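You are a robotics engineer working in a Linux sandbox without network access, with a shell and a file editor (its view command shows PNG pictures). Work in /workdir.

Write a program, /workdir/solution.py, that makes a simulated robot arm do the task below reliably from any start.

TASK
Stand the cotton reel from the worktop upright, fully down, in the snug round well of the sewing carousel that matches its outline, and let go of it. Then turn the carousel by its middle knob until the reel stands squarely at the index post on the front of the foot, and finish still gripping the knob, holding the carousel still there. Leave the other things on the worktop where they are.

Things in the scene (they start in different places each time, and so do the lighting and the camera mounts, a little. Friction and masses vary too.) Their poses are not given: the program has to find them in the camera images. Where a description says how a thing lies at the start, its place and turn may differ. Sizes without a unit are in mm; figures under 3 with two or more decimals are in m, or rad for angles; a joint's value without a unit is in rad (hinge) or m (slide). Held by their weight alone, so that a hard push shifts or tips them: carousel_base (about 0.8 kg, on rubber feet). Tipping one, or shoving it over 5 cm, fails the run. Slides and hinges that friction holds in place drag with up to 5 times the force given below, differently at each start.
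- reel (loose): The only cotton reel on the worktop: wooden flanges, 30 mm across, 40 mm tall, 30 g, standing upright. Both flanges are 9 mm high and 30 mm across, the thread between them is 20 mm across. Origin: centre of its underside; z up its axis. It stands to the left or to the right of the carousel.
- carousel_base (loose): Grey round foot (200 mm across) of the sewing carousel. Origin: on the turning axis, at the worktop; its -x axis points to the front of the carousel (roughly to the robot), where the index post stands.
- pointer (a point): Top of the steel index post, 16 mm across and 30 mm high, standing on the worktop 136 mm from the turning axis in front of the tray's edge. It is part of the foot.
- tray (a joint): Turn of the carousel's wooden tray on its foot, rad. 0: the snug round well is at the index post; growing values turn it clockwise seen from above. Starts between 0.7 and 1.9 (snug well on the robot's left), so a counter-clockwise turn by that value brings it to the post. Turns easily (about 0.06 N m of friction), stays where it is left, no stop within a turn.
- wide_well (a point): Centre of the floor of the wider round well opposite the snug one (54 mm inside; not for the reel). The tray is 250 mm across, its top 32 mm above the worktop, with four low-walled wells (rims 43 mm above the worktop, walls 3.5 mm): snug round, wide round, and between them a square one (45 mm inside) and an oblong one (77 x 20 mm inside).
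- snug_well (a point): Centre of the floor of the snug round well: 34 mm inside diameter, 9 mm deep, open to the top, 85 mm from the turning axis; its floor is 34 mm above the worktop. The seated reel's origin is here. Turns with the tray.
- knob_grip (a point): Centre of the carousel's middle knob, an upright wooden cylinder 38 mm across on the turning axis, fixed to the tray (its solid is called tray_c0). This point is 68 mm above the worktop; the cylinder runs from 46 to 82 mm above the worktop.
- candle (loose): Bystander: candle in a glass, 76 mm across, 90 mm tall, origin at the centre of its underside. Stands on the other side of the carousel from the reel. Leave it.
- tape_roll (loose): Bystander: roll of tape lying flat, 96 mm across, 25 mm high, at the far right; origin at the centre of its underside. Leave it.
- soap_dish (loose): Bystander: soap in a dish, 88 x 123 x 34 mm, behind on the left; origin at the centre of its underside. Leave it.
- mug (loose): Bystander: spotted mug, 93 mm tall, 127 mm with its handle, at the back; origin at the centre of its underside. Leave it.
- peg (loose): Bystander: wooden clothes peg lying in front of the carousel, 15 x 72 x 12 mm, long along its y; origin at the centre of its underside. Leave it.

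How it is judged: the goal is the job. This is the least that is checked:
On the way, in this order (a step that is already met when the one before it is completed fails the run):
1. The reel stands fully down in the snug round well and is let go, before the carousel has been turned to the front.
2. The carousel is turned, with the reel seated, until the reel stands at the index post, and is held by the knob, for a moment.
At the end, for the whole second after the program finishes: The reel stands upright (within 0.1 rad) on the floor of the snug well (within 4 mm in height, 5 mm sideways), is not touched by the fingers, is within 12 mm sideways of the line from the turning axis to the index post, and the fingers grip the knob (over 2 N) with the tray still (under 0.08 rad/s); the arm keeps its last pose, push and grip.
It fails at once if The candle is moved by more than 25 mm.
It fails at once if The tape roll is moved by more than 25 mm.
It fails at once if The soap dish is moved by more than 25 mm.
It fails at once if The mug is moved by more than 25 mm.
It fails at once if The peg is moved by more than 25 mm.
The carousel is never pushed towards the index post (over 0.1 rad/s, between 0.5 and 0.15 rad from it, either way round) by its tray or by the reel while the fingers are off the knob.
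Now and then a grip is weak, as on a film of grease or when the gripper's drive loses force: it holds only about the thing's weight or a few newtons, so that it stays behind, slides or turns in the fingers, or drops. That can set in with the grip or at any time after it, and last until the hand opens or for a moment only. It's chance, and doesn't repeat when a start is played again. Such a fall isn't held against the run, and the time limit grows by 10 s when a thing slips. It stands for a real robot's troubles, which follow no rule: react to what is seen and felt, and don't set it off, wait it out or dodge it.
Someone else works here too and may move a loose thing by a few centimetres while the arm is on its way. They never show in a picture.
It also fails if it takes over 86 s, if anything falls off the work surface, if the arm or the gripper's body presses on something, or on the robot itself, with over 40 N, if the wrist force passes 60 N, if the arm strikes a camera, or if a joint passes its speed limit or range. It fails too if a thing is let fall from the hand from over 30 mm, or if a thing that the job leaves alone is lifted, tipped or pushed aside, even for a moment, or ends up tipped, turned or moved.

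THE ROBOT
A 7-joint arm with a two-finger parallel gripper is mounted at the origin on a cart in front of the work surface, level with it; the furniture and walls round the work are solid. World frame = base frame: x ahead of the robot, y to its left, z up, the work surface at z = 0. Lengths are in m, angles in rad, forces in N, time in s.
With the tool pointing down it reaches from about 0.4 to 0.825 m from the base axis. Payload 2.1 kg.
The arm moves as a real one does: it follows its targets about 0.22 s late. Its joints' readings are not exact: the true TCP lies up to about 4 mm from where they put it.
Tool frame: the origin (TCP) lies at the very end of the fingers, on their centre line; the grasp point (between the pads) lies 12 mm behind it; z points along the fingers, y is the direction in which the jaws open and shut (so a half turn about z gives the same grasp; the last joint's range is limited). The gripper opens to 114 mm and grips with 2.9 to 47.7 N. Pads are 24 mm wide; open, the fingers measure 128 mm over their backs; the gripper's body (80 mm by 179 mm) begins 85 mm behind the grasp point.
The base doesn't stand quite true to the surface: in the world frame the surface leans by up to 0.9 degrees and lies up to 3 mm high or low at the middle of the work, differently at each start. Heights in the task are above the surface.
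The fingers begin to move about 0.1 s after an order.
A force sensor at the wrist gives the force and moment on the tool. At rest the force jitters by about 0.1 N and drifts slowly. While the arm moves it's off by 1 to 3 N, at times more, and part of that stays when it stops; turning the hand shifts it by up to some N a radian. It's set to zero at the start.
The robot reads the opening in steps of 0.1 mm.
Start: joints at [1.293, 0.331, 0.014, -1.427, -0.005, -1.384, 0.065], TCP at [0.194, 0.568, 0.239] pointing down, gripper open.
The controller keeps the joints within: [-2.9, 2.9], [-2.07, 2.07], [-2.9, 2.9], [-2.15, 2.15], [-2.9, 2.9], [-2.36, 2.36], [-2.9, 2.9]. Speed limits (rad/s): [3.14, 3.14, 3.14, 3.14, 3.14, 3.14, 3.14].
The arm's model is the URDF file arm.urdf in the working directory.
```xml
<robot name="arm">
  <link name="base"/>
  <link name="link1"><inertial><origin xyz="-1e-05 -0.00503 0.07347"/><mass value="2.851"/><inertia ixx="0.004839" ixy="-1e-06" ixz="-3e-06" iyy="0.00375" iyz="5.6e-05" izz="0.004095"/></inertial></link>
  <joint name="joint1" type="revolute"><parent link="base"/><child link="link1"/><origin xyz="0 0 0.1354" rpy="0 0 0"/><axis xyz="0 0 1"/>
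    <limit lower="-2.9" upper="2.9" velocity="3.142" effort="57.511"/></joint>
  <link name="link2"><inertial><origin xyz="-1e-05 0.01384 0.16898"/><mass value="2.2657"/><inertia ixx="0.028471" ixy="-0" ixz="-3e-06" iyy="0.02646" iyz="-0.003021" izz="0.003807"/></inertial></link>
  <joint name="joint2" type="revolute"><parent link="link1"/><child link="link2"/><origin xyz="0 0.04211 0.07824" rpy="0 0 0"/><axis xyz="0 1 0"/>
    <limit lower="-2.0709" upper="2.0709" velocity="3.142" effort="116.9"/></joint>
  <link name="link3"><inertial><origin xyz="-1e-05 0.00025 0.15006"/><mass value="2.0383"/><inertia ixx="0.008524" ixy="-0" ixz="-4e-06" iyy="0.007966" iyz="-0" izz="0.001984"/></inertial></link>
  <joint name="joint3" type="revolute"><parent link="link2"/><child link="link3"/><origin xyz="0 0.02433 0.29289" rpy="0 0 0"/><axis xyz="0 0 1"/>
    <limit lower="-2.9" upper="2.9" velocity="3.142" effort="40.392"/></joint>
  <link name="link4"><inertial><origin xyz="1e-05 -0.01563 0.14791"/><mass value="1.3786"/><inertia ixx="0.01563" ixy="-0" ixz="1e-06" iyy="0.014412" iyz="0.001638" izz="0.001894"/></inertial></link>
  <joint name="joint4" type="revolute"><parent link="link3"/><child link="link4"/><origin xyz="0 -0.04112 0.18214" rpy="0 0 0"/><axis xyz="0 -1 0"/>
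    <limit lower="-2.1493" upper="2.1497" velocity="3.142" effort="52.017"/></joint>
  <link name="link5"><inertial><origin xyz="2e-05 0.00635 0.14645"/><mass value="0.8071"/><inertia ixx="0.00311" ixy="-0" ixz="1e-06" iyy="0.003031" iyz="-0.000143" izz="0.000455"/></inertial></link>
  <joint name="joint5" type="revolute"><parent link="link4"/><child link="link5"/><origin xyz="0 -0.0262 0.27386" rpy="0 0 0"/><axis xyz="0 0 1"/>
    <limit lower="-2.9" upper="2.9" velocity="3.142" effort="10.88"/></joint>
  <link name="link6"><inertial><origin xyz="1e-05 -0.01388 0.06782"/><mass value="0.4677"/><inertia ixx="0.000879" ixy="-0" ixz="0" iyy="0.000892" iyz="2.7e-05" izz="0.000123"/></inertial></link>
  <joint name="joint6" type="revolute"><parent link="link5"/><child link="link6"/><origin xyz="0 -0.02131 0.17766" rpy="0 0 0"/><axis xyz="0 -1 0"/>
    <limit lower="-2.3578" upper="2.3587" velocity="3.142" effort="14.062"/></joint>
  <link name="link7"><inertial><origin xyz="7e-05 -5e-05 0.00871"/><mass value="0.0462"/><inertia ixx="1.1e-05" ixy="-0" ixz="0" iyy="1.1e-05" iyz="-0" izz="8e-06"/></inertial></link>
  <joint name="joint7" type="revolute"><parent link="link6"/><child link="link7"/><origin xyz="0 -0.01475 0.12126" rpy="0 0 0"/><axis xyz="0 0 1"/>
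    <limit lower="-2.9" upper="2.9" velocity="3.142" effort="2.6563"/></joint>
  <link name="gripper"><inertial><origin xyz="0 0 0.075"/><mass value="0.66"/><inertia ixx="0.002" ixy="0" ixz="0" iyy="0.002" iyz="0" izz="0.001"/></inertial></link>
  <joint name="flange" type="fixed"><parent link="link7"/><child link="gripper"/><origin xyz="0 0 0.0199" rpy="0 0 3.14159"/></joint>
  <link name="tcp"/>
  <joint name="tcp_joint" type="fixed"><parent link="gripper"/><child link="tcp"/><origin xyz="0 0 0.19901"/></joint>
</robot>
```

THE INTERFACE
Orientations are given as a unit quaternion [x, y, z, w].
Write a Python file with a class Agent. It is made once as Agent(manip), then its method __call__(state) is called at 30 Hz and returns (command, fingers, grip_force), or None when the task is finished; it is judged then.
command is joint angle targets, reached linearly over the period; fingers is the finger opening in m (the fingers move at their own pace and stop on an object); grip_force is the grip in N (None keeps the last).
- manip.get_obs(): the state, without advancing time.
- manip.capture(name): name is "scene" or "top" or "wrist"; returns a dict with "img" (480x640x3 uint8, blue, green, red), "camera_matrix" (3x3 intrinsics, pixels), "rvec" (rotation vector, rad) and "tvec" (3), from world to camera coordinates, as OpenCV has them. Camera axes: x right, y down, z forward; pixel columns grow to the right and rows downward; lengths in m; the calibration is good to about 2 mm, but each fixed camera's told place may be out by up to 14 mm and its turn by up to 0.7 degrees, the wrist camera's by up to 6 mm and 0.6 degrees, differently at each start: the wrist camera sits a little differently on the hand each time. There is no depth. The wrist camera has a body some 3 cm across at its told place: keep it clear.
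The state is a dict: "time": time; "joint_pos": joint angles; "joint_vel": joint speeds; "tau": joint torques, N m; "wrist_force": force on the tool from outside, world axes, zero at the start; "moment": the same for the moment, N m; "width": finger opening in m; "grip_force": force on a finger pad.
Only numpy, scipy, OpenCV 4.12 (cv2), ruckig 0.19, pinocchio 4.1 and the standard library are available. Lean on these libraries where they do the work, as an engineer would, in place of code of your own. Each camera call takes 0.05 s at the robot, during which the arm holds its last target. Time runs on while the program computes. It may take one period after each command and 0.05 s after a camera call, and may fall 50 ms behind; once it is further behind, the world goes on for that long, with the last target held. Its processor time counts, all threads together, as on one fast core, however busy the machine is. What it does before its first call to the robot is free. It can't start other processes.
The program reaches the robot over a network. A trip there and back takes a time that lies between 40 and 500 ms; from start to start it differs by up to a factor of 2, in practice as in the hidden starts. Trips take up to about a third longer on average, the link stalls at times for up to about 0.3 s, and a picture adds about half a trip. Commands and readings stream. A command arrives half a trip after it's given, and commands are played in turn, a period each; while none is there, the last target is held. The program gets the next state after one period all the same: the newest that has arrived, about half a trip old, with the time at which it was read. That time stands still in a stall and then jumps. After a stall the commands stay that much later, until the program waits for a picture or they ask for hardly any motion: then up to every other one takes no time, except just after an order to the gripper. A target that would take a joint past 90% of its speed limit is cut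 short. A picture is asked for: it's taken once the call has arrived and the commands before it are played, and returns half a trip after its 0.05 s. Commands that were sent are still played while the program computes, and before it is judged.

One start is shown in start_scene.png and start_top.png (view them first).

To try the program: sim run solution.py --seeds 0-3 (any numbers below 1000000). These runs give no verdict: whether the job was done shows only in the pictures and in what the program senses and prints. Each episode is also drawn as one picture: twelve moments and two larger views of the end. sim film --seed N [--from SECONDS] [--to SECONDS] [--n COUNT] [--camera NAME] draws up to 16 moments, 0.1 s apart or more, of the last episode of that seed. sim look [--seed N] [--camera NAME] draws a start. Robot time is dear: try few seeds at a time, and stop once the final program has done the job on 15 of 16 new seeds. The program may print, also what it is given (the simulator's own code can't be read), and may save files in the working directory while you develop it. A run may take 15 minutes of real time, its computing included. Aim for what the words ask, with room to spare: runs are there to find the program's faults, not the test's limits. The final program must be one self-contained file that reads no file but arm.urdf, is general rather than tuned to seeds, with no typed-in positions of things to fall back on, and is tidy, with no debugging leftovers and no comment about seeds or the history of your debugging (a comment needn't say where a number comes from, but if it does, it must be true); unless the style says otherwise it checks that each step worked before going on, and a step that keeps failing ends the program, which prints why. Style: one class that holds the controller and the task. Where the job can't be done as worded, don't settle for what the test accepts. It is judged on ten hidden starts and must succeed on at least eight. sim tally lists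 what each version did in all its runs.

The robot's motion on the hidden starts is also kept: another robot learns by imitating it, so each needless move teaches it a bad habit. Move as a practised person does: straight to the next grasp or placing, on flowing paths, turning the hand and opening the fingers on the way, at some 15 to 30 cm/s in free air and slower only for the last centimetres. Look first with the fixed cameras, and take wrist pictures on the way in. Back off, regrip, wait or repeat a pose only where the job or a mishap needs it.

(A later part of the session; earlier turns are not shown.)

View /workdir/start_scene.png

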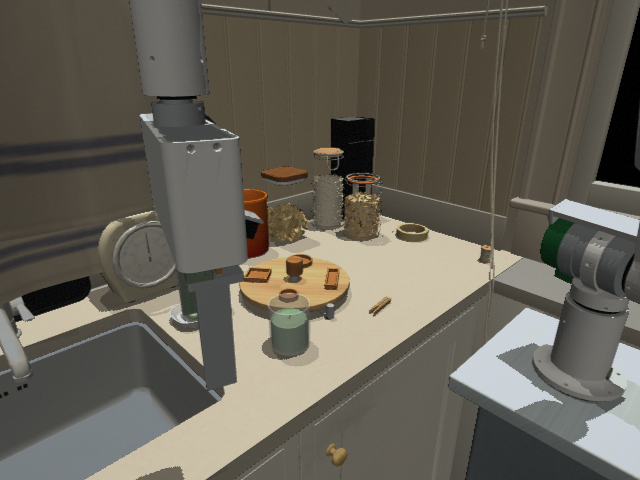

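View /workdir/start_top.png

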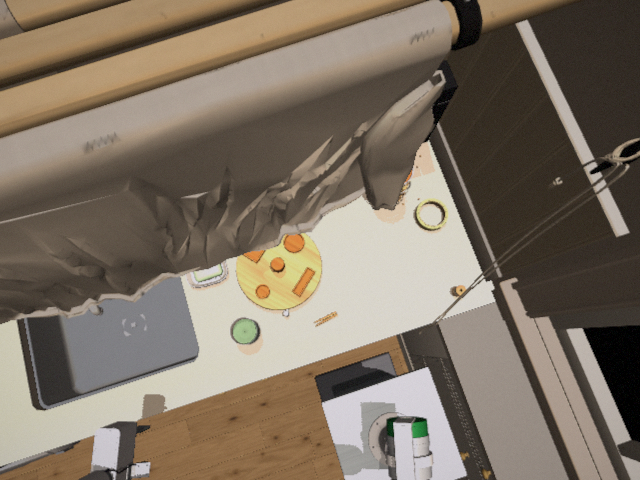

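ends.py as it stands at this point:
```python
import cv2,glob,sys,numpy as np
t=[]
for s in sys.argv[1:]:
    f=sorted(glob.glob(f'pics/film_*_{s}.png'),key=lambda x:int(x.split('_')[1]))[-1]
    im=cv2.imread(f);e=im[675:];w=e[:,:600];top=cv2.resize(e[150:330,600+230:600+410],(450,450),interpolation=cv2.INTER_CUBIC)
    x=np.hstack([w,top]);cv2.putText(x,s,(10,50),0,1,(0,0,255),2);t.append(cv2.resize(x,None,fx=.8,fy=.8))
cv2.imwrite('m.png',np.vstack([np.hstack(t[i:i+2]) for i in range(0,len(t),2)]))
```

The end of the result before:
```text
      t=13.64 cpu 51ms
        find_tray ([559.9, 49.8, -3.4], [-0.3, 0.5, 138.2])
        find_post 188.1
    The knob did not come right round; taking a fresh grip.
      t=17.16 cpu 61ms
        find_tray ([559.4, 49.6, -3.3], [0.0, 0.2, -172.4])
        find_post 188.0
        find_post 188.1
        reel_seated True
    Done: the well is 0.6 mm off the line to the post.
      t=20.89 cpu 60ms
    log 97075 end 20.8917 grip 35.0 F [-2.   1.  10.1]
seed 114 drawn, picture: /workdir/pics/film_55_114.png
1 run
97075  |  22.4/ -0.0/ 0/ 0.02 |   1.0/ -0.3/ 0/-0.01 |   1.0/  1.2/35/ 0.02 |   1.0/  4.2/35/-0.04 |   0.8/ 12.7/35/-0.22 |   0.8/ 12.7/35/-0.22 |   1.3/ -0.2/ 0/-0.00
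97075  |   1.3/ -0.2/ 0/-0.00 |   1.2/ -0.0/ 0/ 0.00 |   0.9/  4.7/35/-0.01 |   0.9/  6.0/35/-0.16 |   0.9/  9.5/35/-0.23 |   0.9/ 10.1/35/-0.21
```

```bash
cd /workdir && sim run solution.py --seeds 116-119 | grep -v drawn; sim run solution.py --seeds 120-123 | grep -v drawn; python3 ends.py 116 117 118 119 120 121 122 123
```

View /workdir/m.png

```text
seed 116: ran (17.96 s, 0.05 s of it while the program computed)
  peaks (forces smoothed over 0.04 s; joint_speed as a share of its limit): {'wrist_N': 14.5, 'joint_speed': 0.27}
  printed:
    Done: the well is 1.0 mm off the line to the post.
seed 117: ran (19.26 s, 0.11 s of it while the program computed)
  peaks (forces smoothed over 0.04 s; joint_speed as a share of its limit): {'wrist_N': 13.98, 'joint_speed': 0.41}; upsets: ['reel was moved 29 mm at 3.7 s']
  printed:
    Done: the well is 1.0 mm off the line to the post.
seed 118: ran (22.29 s, 0.13 s of it while the program computed)
  peaks (forces smoothed over 0.04 s; joint_speed as a share of its limit): {'wrist_N': 16.48, 'joint_speed': 0.28}; upsets: ['reel was moved 15 mm at 2.1 s']
  printed:
    The knob did not come right round; taking a fresh grip.
    Done: the well is 1.0 mm off the line to the post.
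seed 119: ran (19.88 s, 0.07 s of it while the program computed)
  peaks (forces smoothed over 0.04 s; joint_speed as a share of its limit): {'wrist_N': 14.37, 'joint_speed': 0.41}; upsets: ['reel was moved 27 mm at 4.2 s']
  printed:
    Done: the well is 1.0 mm off the line to the post.
4 run
seed 120: ran (20.47 s, 0.08 s of it while the program computed)
  peaks (forces smoothed over 0.04 s; joint_speed as a share of its limit): {'wrist_N': 14.9, 'joint_speed': 0.27}
  printed:
    Done: the well is 0.3 mm off the line to the post.
seed 121: ran (18.33 s, 0.25 s of it while the program computed)
  peaks (forces smoothed over 0.04 s; joint_speed as a share of its limit): {'wrist_N': 13.29, 'joint_speed': 0.27}; upsets: ['reel was moved 15 mm at 3.3 s']
  printed:
    Done: the well is 0.8 mm off the line to the post.
seed 122: ran (21.56 s, 0.18 s of it while the program computed)
  peaks (forces smoothed over 0.04 s; joint_speed as a share of its limit): {'wrist_N': 15.62, 'joint_speed': 0.33}; upsets: ['reel was moved 25 mm at 4.6 s']
  printed:
    Done: the well is 1.3 mm off the line to the post.
seed 123: ran (18.25 s, 0.14 s of it while the program computed)
  peaks (forces smoothed over 0.04 s; joint_speed as a share of its limit): {'wrist_N': 13.6, 'joint_speed': 0.27}; upsets: ['reel was moved 18 mm at 2.3 s']
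  printed:
    Done: the well is 0.9 mm off the line to the post.
4 run
```

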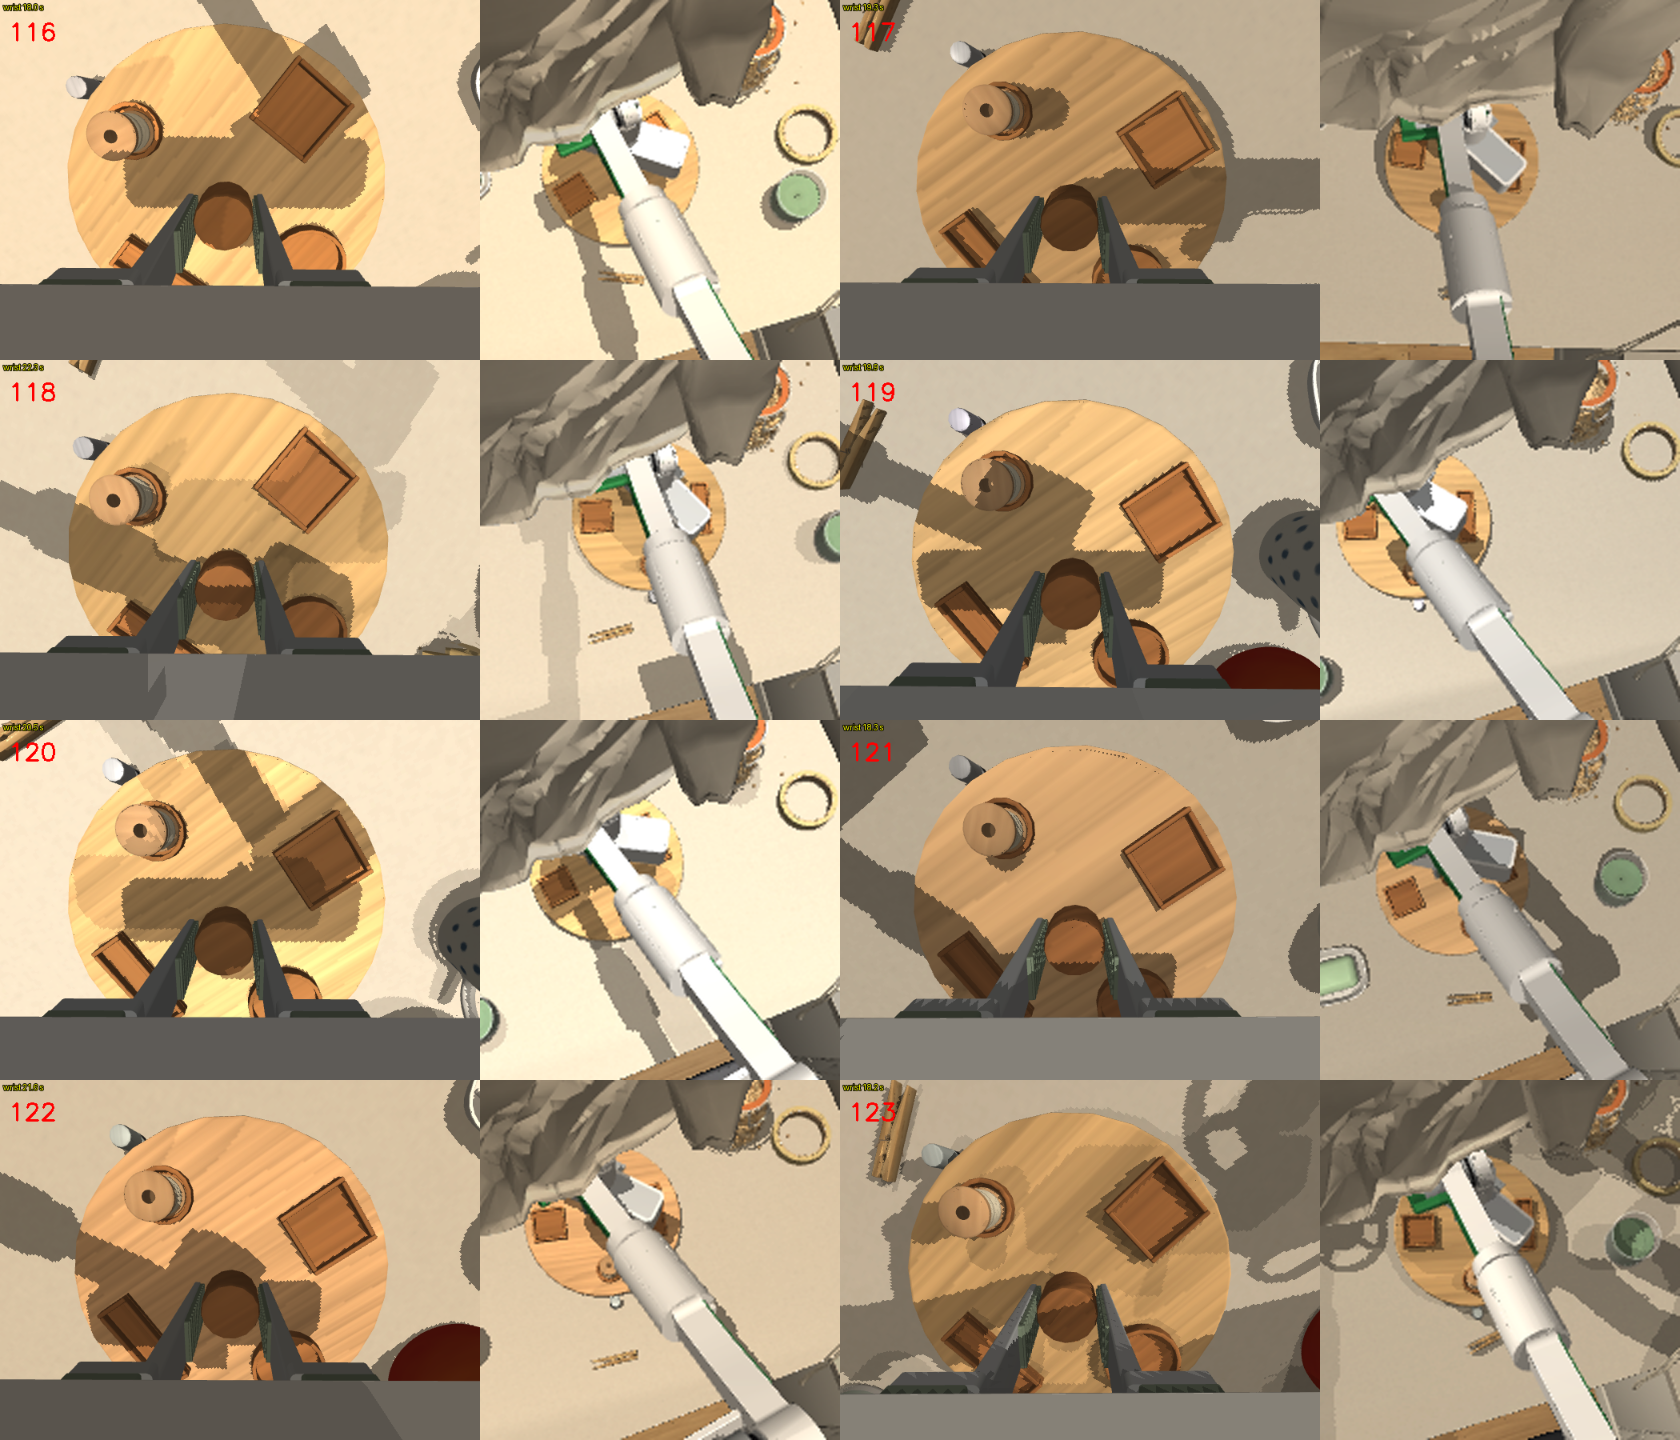

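```bash
cd /workdir && sim run solution.py --seeds 124-127 | grep -v drawn; sim run solution.py --seeds 128-131 | grep -v drawn; python3 ends.py 124 125 126 127 128 129 130 131
```

View /workdir/m.png

```text
seed 124: ran (20.12 s, 0.16 s of it while the program computed)
  peaks (forces smoothed over 0.04 s; joint_speed as a share of its limit): {'wrist_N': 14.2, 'joint_speed': 0.39}
  printed:
    Done: the well is 0.4 mm off the line to the post.
seed 125: ran (23.08 s, 0.17 s of it while the program computed)
  peaks (forces smoothed over 0.04 s; joint_speed as a share of its limit): {'wrist_N': 12.84, 'joint_speed': 0.3}; upsets: ['reel was moved 32 mm at 4.8 s']
  printed:
    Done: the well is 2.7 mm off the line to the post.
seed 126: ran (20.13 s, 0.21 s of it while the program computed)
  peaks (forces smoothed over 0.04 s; joint_speed as a share of its limit): {'wrist_N': 13.64, 'joint_speed': 0.27}; upsets: ['reel was moved 18 mm at 4.4 s']
  printed:
    Done: the well is 1.6 mm off the line to the post.
seed 127: ran (18.15 s, 0.16 s of it while the program computed)
  peaks (forces smoothed over 0.04 s; joint_speed as a share of its limit): {'wrist_N': 12.9, 'joint_speed': 0.27}
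  printed:
    Done: the well is 1.2 mm off the line to the post.
4 run
seed 128: ran (18.05 s, 0.06 s of it while the program computed)
  peaks (forces smoothed over 0.04 s; joint_speed as a share of its limit): {'wrist_N': 11.46, 'joint_speed': 0.26}
  printed:
    Done: the well is 0.5 mm off the line to the post.
seed 129: ran (17.27 s, 0.06 s of it while the program computed)
  peaks (forces smoothed over 0.04 s; joint_speed as a share of its limit): {'wrist_N': 12.75, 'joint_speed': 0.27}
  printed:
    Done: the well is 1.1 mm off the line to the post.
seed 130: ran (18.64 s, 0.09 s of it while the program computed)
  peaks (forces smoothed over 0.04 s; joint_speed as a share of its limit): {'wrist_N': 15.53, 'joint_speed': 0.27}; upsets: ['reel was moved 34 mm at 3.5 s']
  printed:
    Done: the well is 1.2 mm off the line to the post.
seed 131: ran (16.78 s, 0.1 s of it while the program computed)
  peaks (forces smoothed over 0.04 s; joint_speed as a share of its limit): {'wrist_N': 14.03, 'joint_speed': 0.27}
  printed:
    Done: the well is 1.6 mm off the line to the post.
4 run
```

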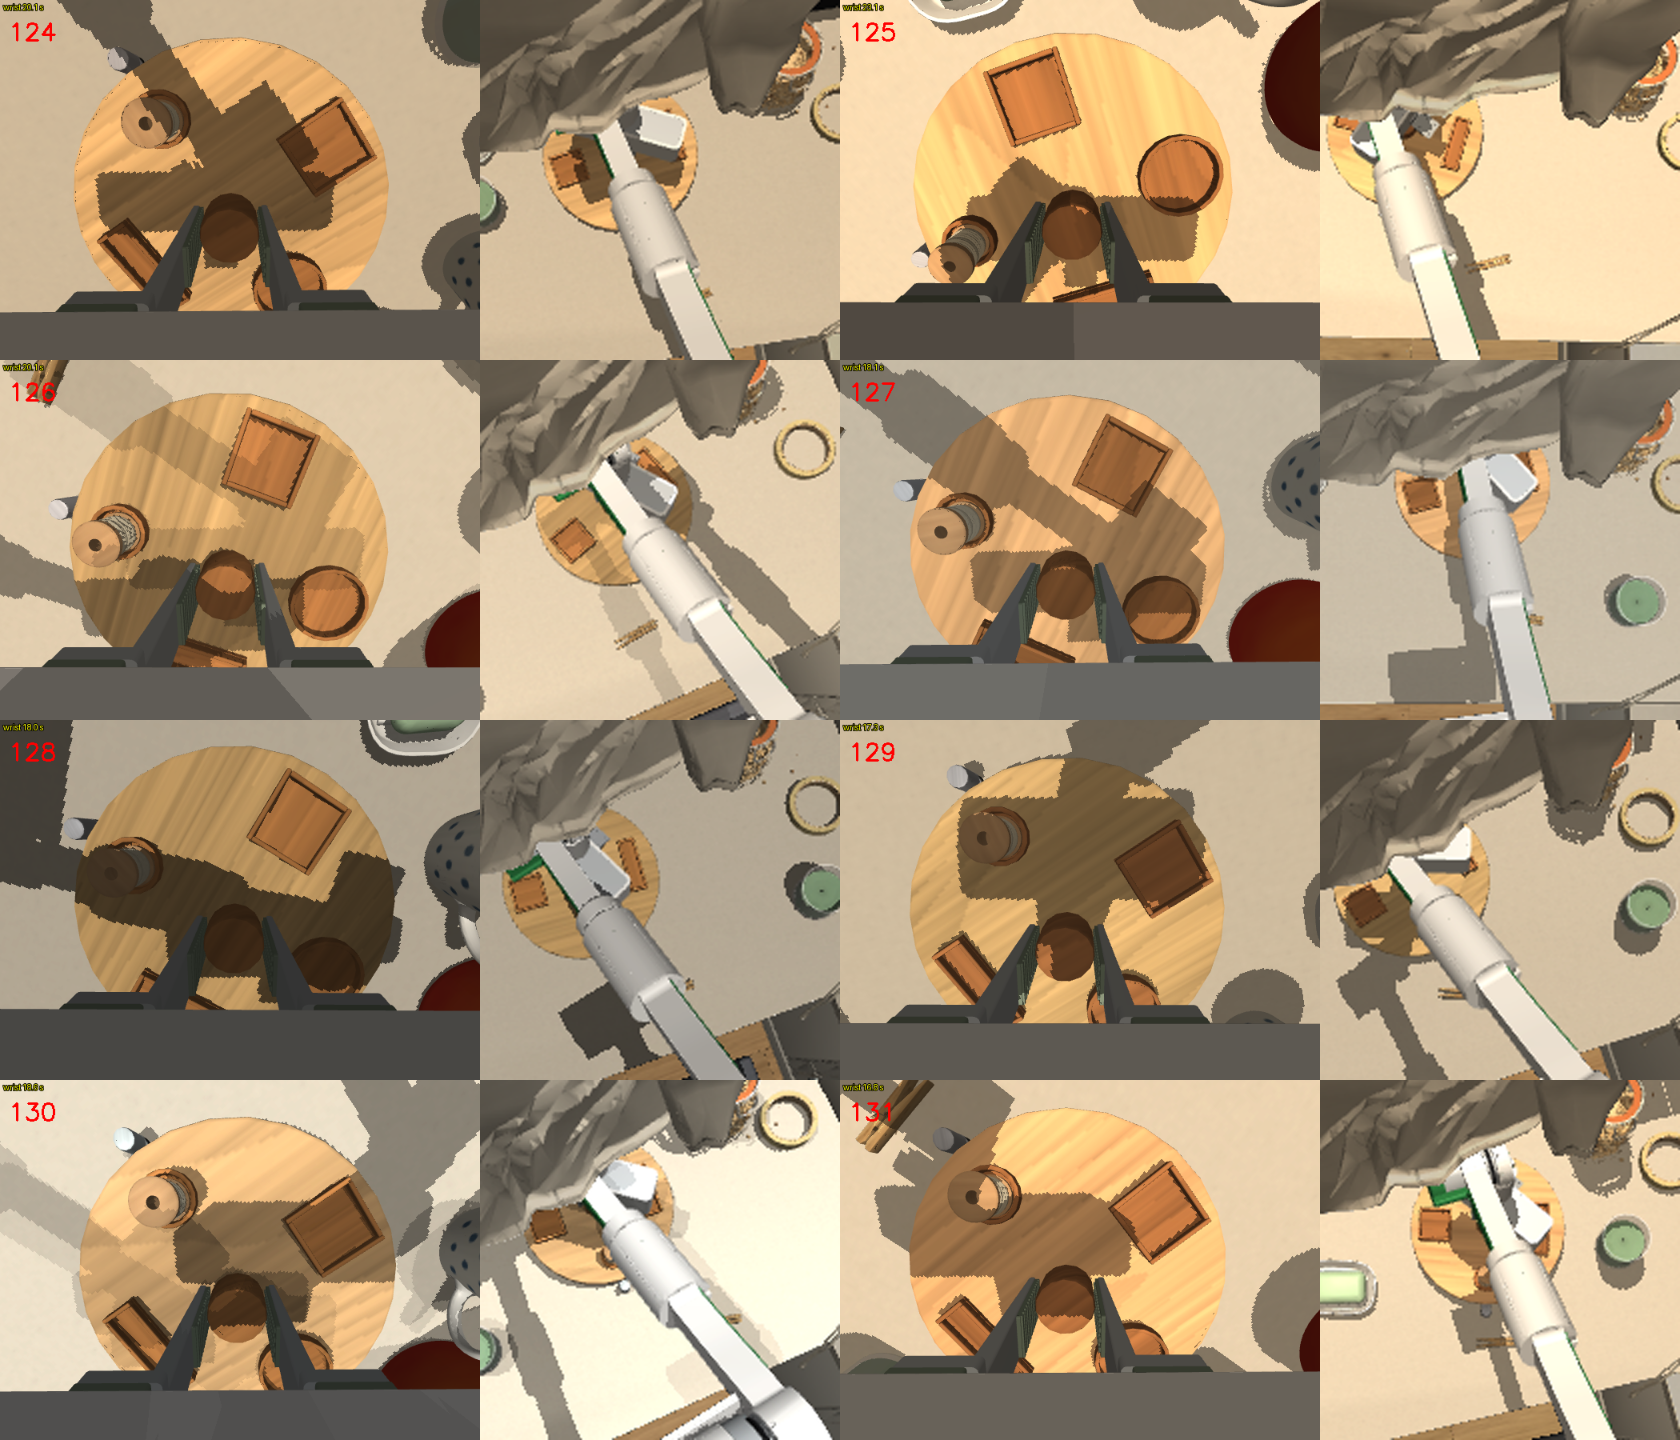

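```bash
cd /workdir && sim tally; grep -n -i -E "seed|debug|pickle|open\(" solution.py; python3 - <<'E'
import re
s=open('solution.py').read()
for n in set(re.findall(r'\b[A-Z][A-Z_]{2,}\b',s))|set(re.findall(r'def (\w+)',s)):
    if len(re.findall(r'\b'+n+r'\b',s))<2: print('once:',n)
E
wc -l solution.py; python3 ends.py 100 101 102 103 104 106 107 107
```

View /workdir/m.png

```text
versions 1-11: 30 runs
version 12, dev.py: 1 runs, on seeds 11; peak wrist force 12 N, highest fall 2 mm, largest shift of a thing to be left alone 0 mm
version 13, dev.py: 1 runs, on seeds 7; peak wrist force 6 N, highest fall 8 mm, largest shift of a thing to be left alone 0 mm
version 14, dev.py: 1 runs, on seeds 7; peak wrist force 12 N, highest fall 0 mm, largest shift of a thing to be left alone 0 mm
version 15, solution.py: 8 runs, on seeds 100-107; peak wrist force 16 N, highest fall 0 mm, largest shift of a thing to be left alone 0 mm
version 16, dev.py: 1 runs, on seeds 105; peak wrist force 12 N, highest fall 0 mm, largest shift of a thing to be left alone 0 mm
version 17, dev.py: 1 runs, on seeds 11; peak wrist force 10 N, highest fall 0 mm, largest shift of a thing to be left alone 0 mm
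version 18, dev.py: 1 runs, on seeds 105; peak wrist force 15 N, highest fall 0 mm, largest shift of a thing to be left alone 0 mm
version 19, solution.py: 8 runs, on seeds 108-115; peak wrist force 14 N, highest fall 0 mm, largest shift of a thing to be left alone 0 mm
version 20, dev.py: 1 runs, on seeds 114; peak wrist force 12 N, highest fall 0 mm, largest shift of a thing to be left alone 0 mm
version 21, dev.py: 1 runs, on seeds 114; peak wrist force 13 N, highest fall 0 mm, largest shift of a thing to be left alone 0 mm
version 22, dev.py: 1 runs, on seeds 114; peak wrist force 13 N, highest fall 0 mm, largest shift of a thing to be left alone 0 mm
version 23, solution.py as it stands: 16 runs, on seeds 116-131; peak wrist force 16 N, highest fall 1 mm, largest shift of a thing to be left alone 0 mm
once: BORDER_CONSTANT
once: LOCAL_WORLD_ALIGNED
once: MORPH_CLOSE
once: TCP
once: __call__
once: INTER_LINEAR
once: MORPH_ELLIPSE
once: __init__
914 solution.py
```

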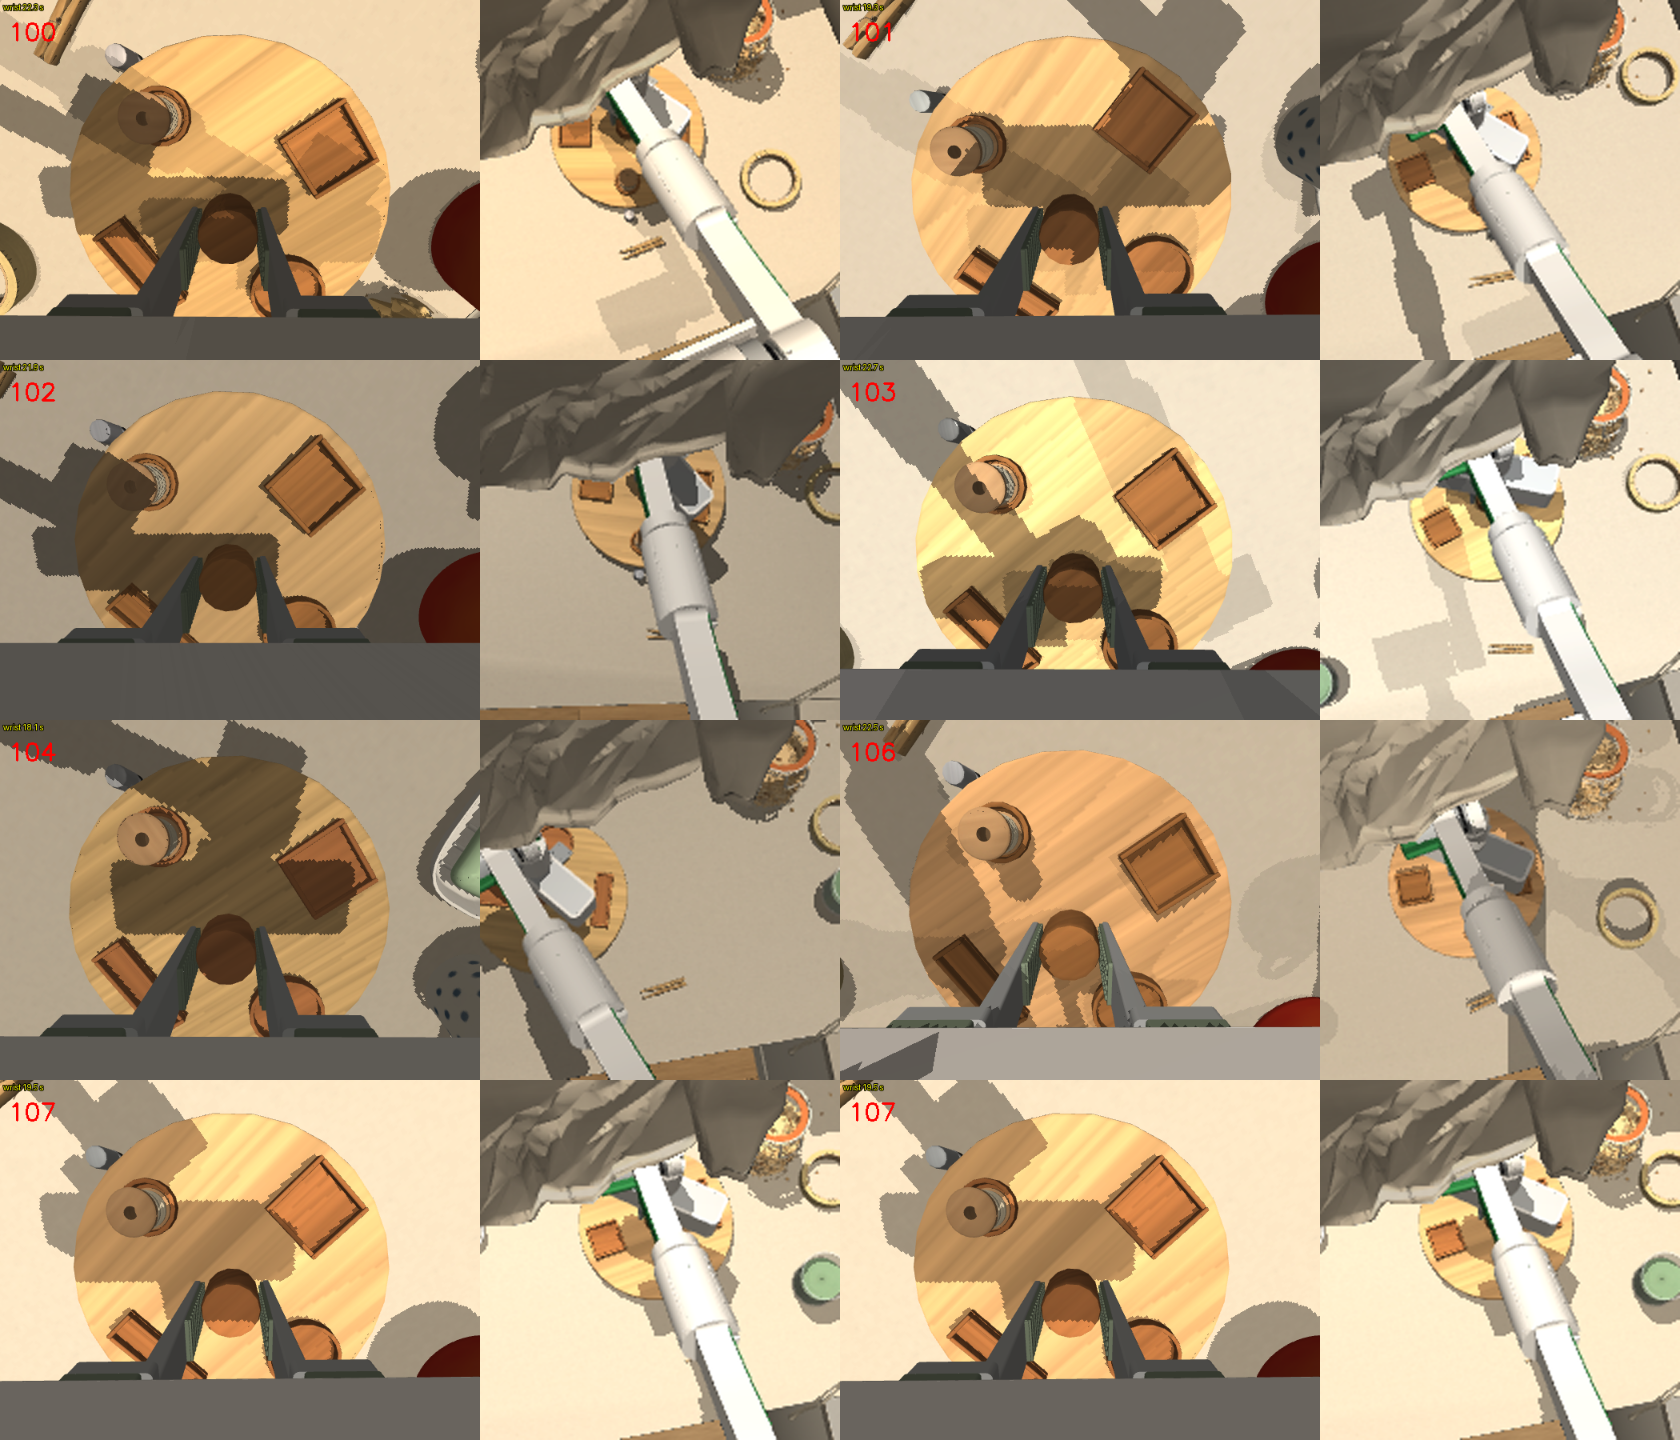

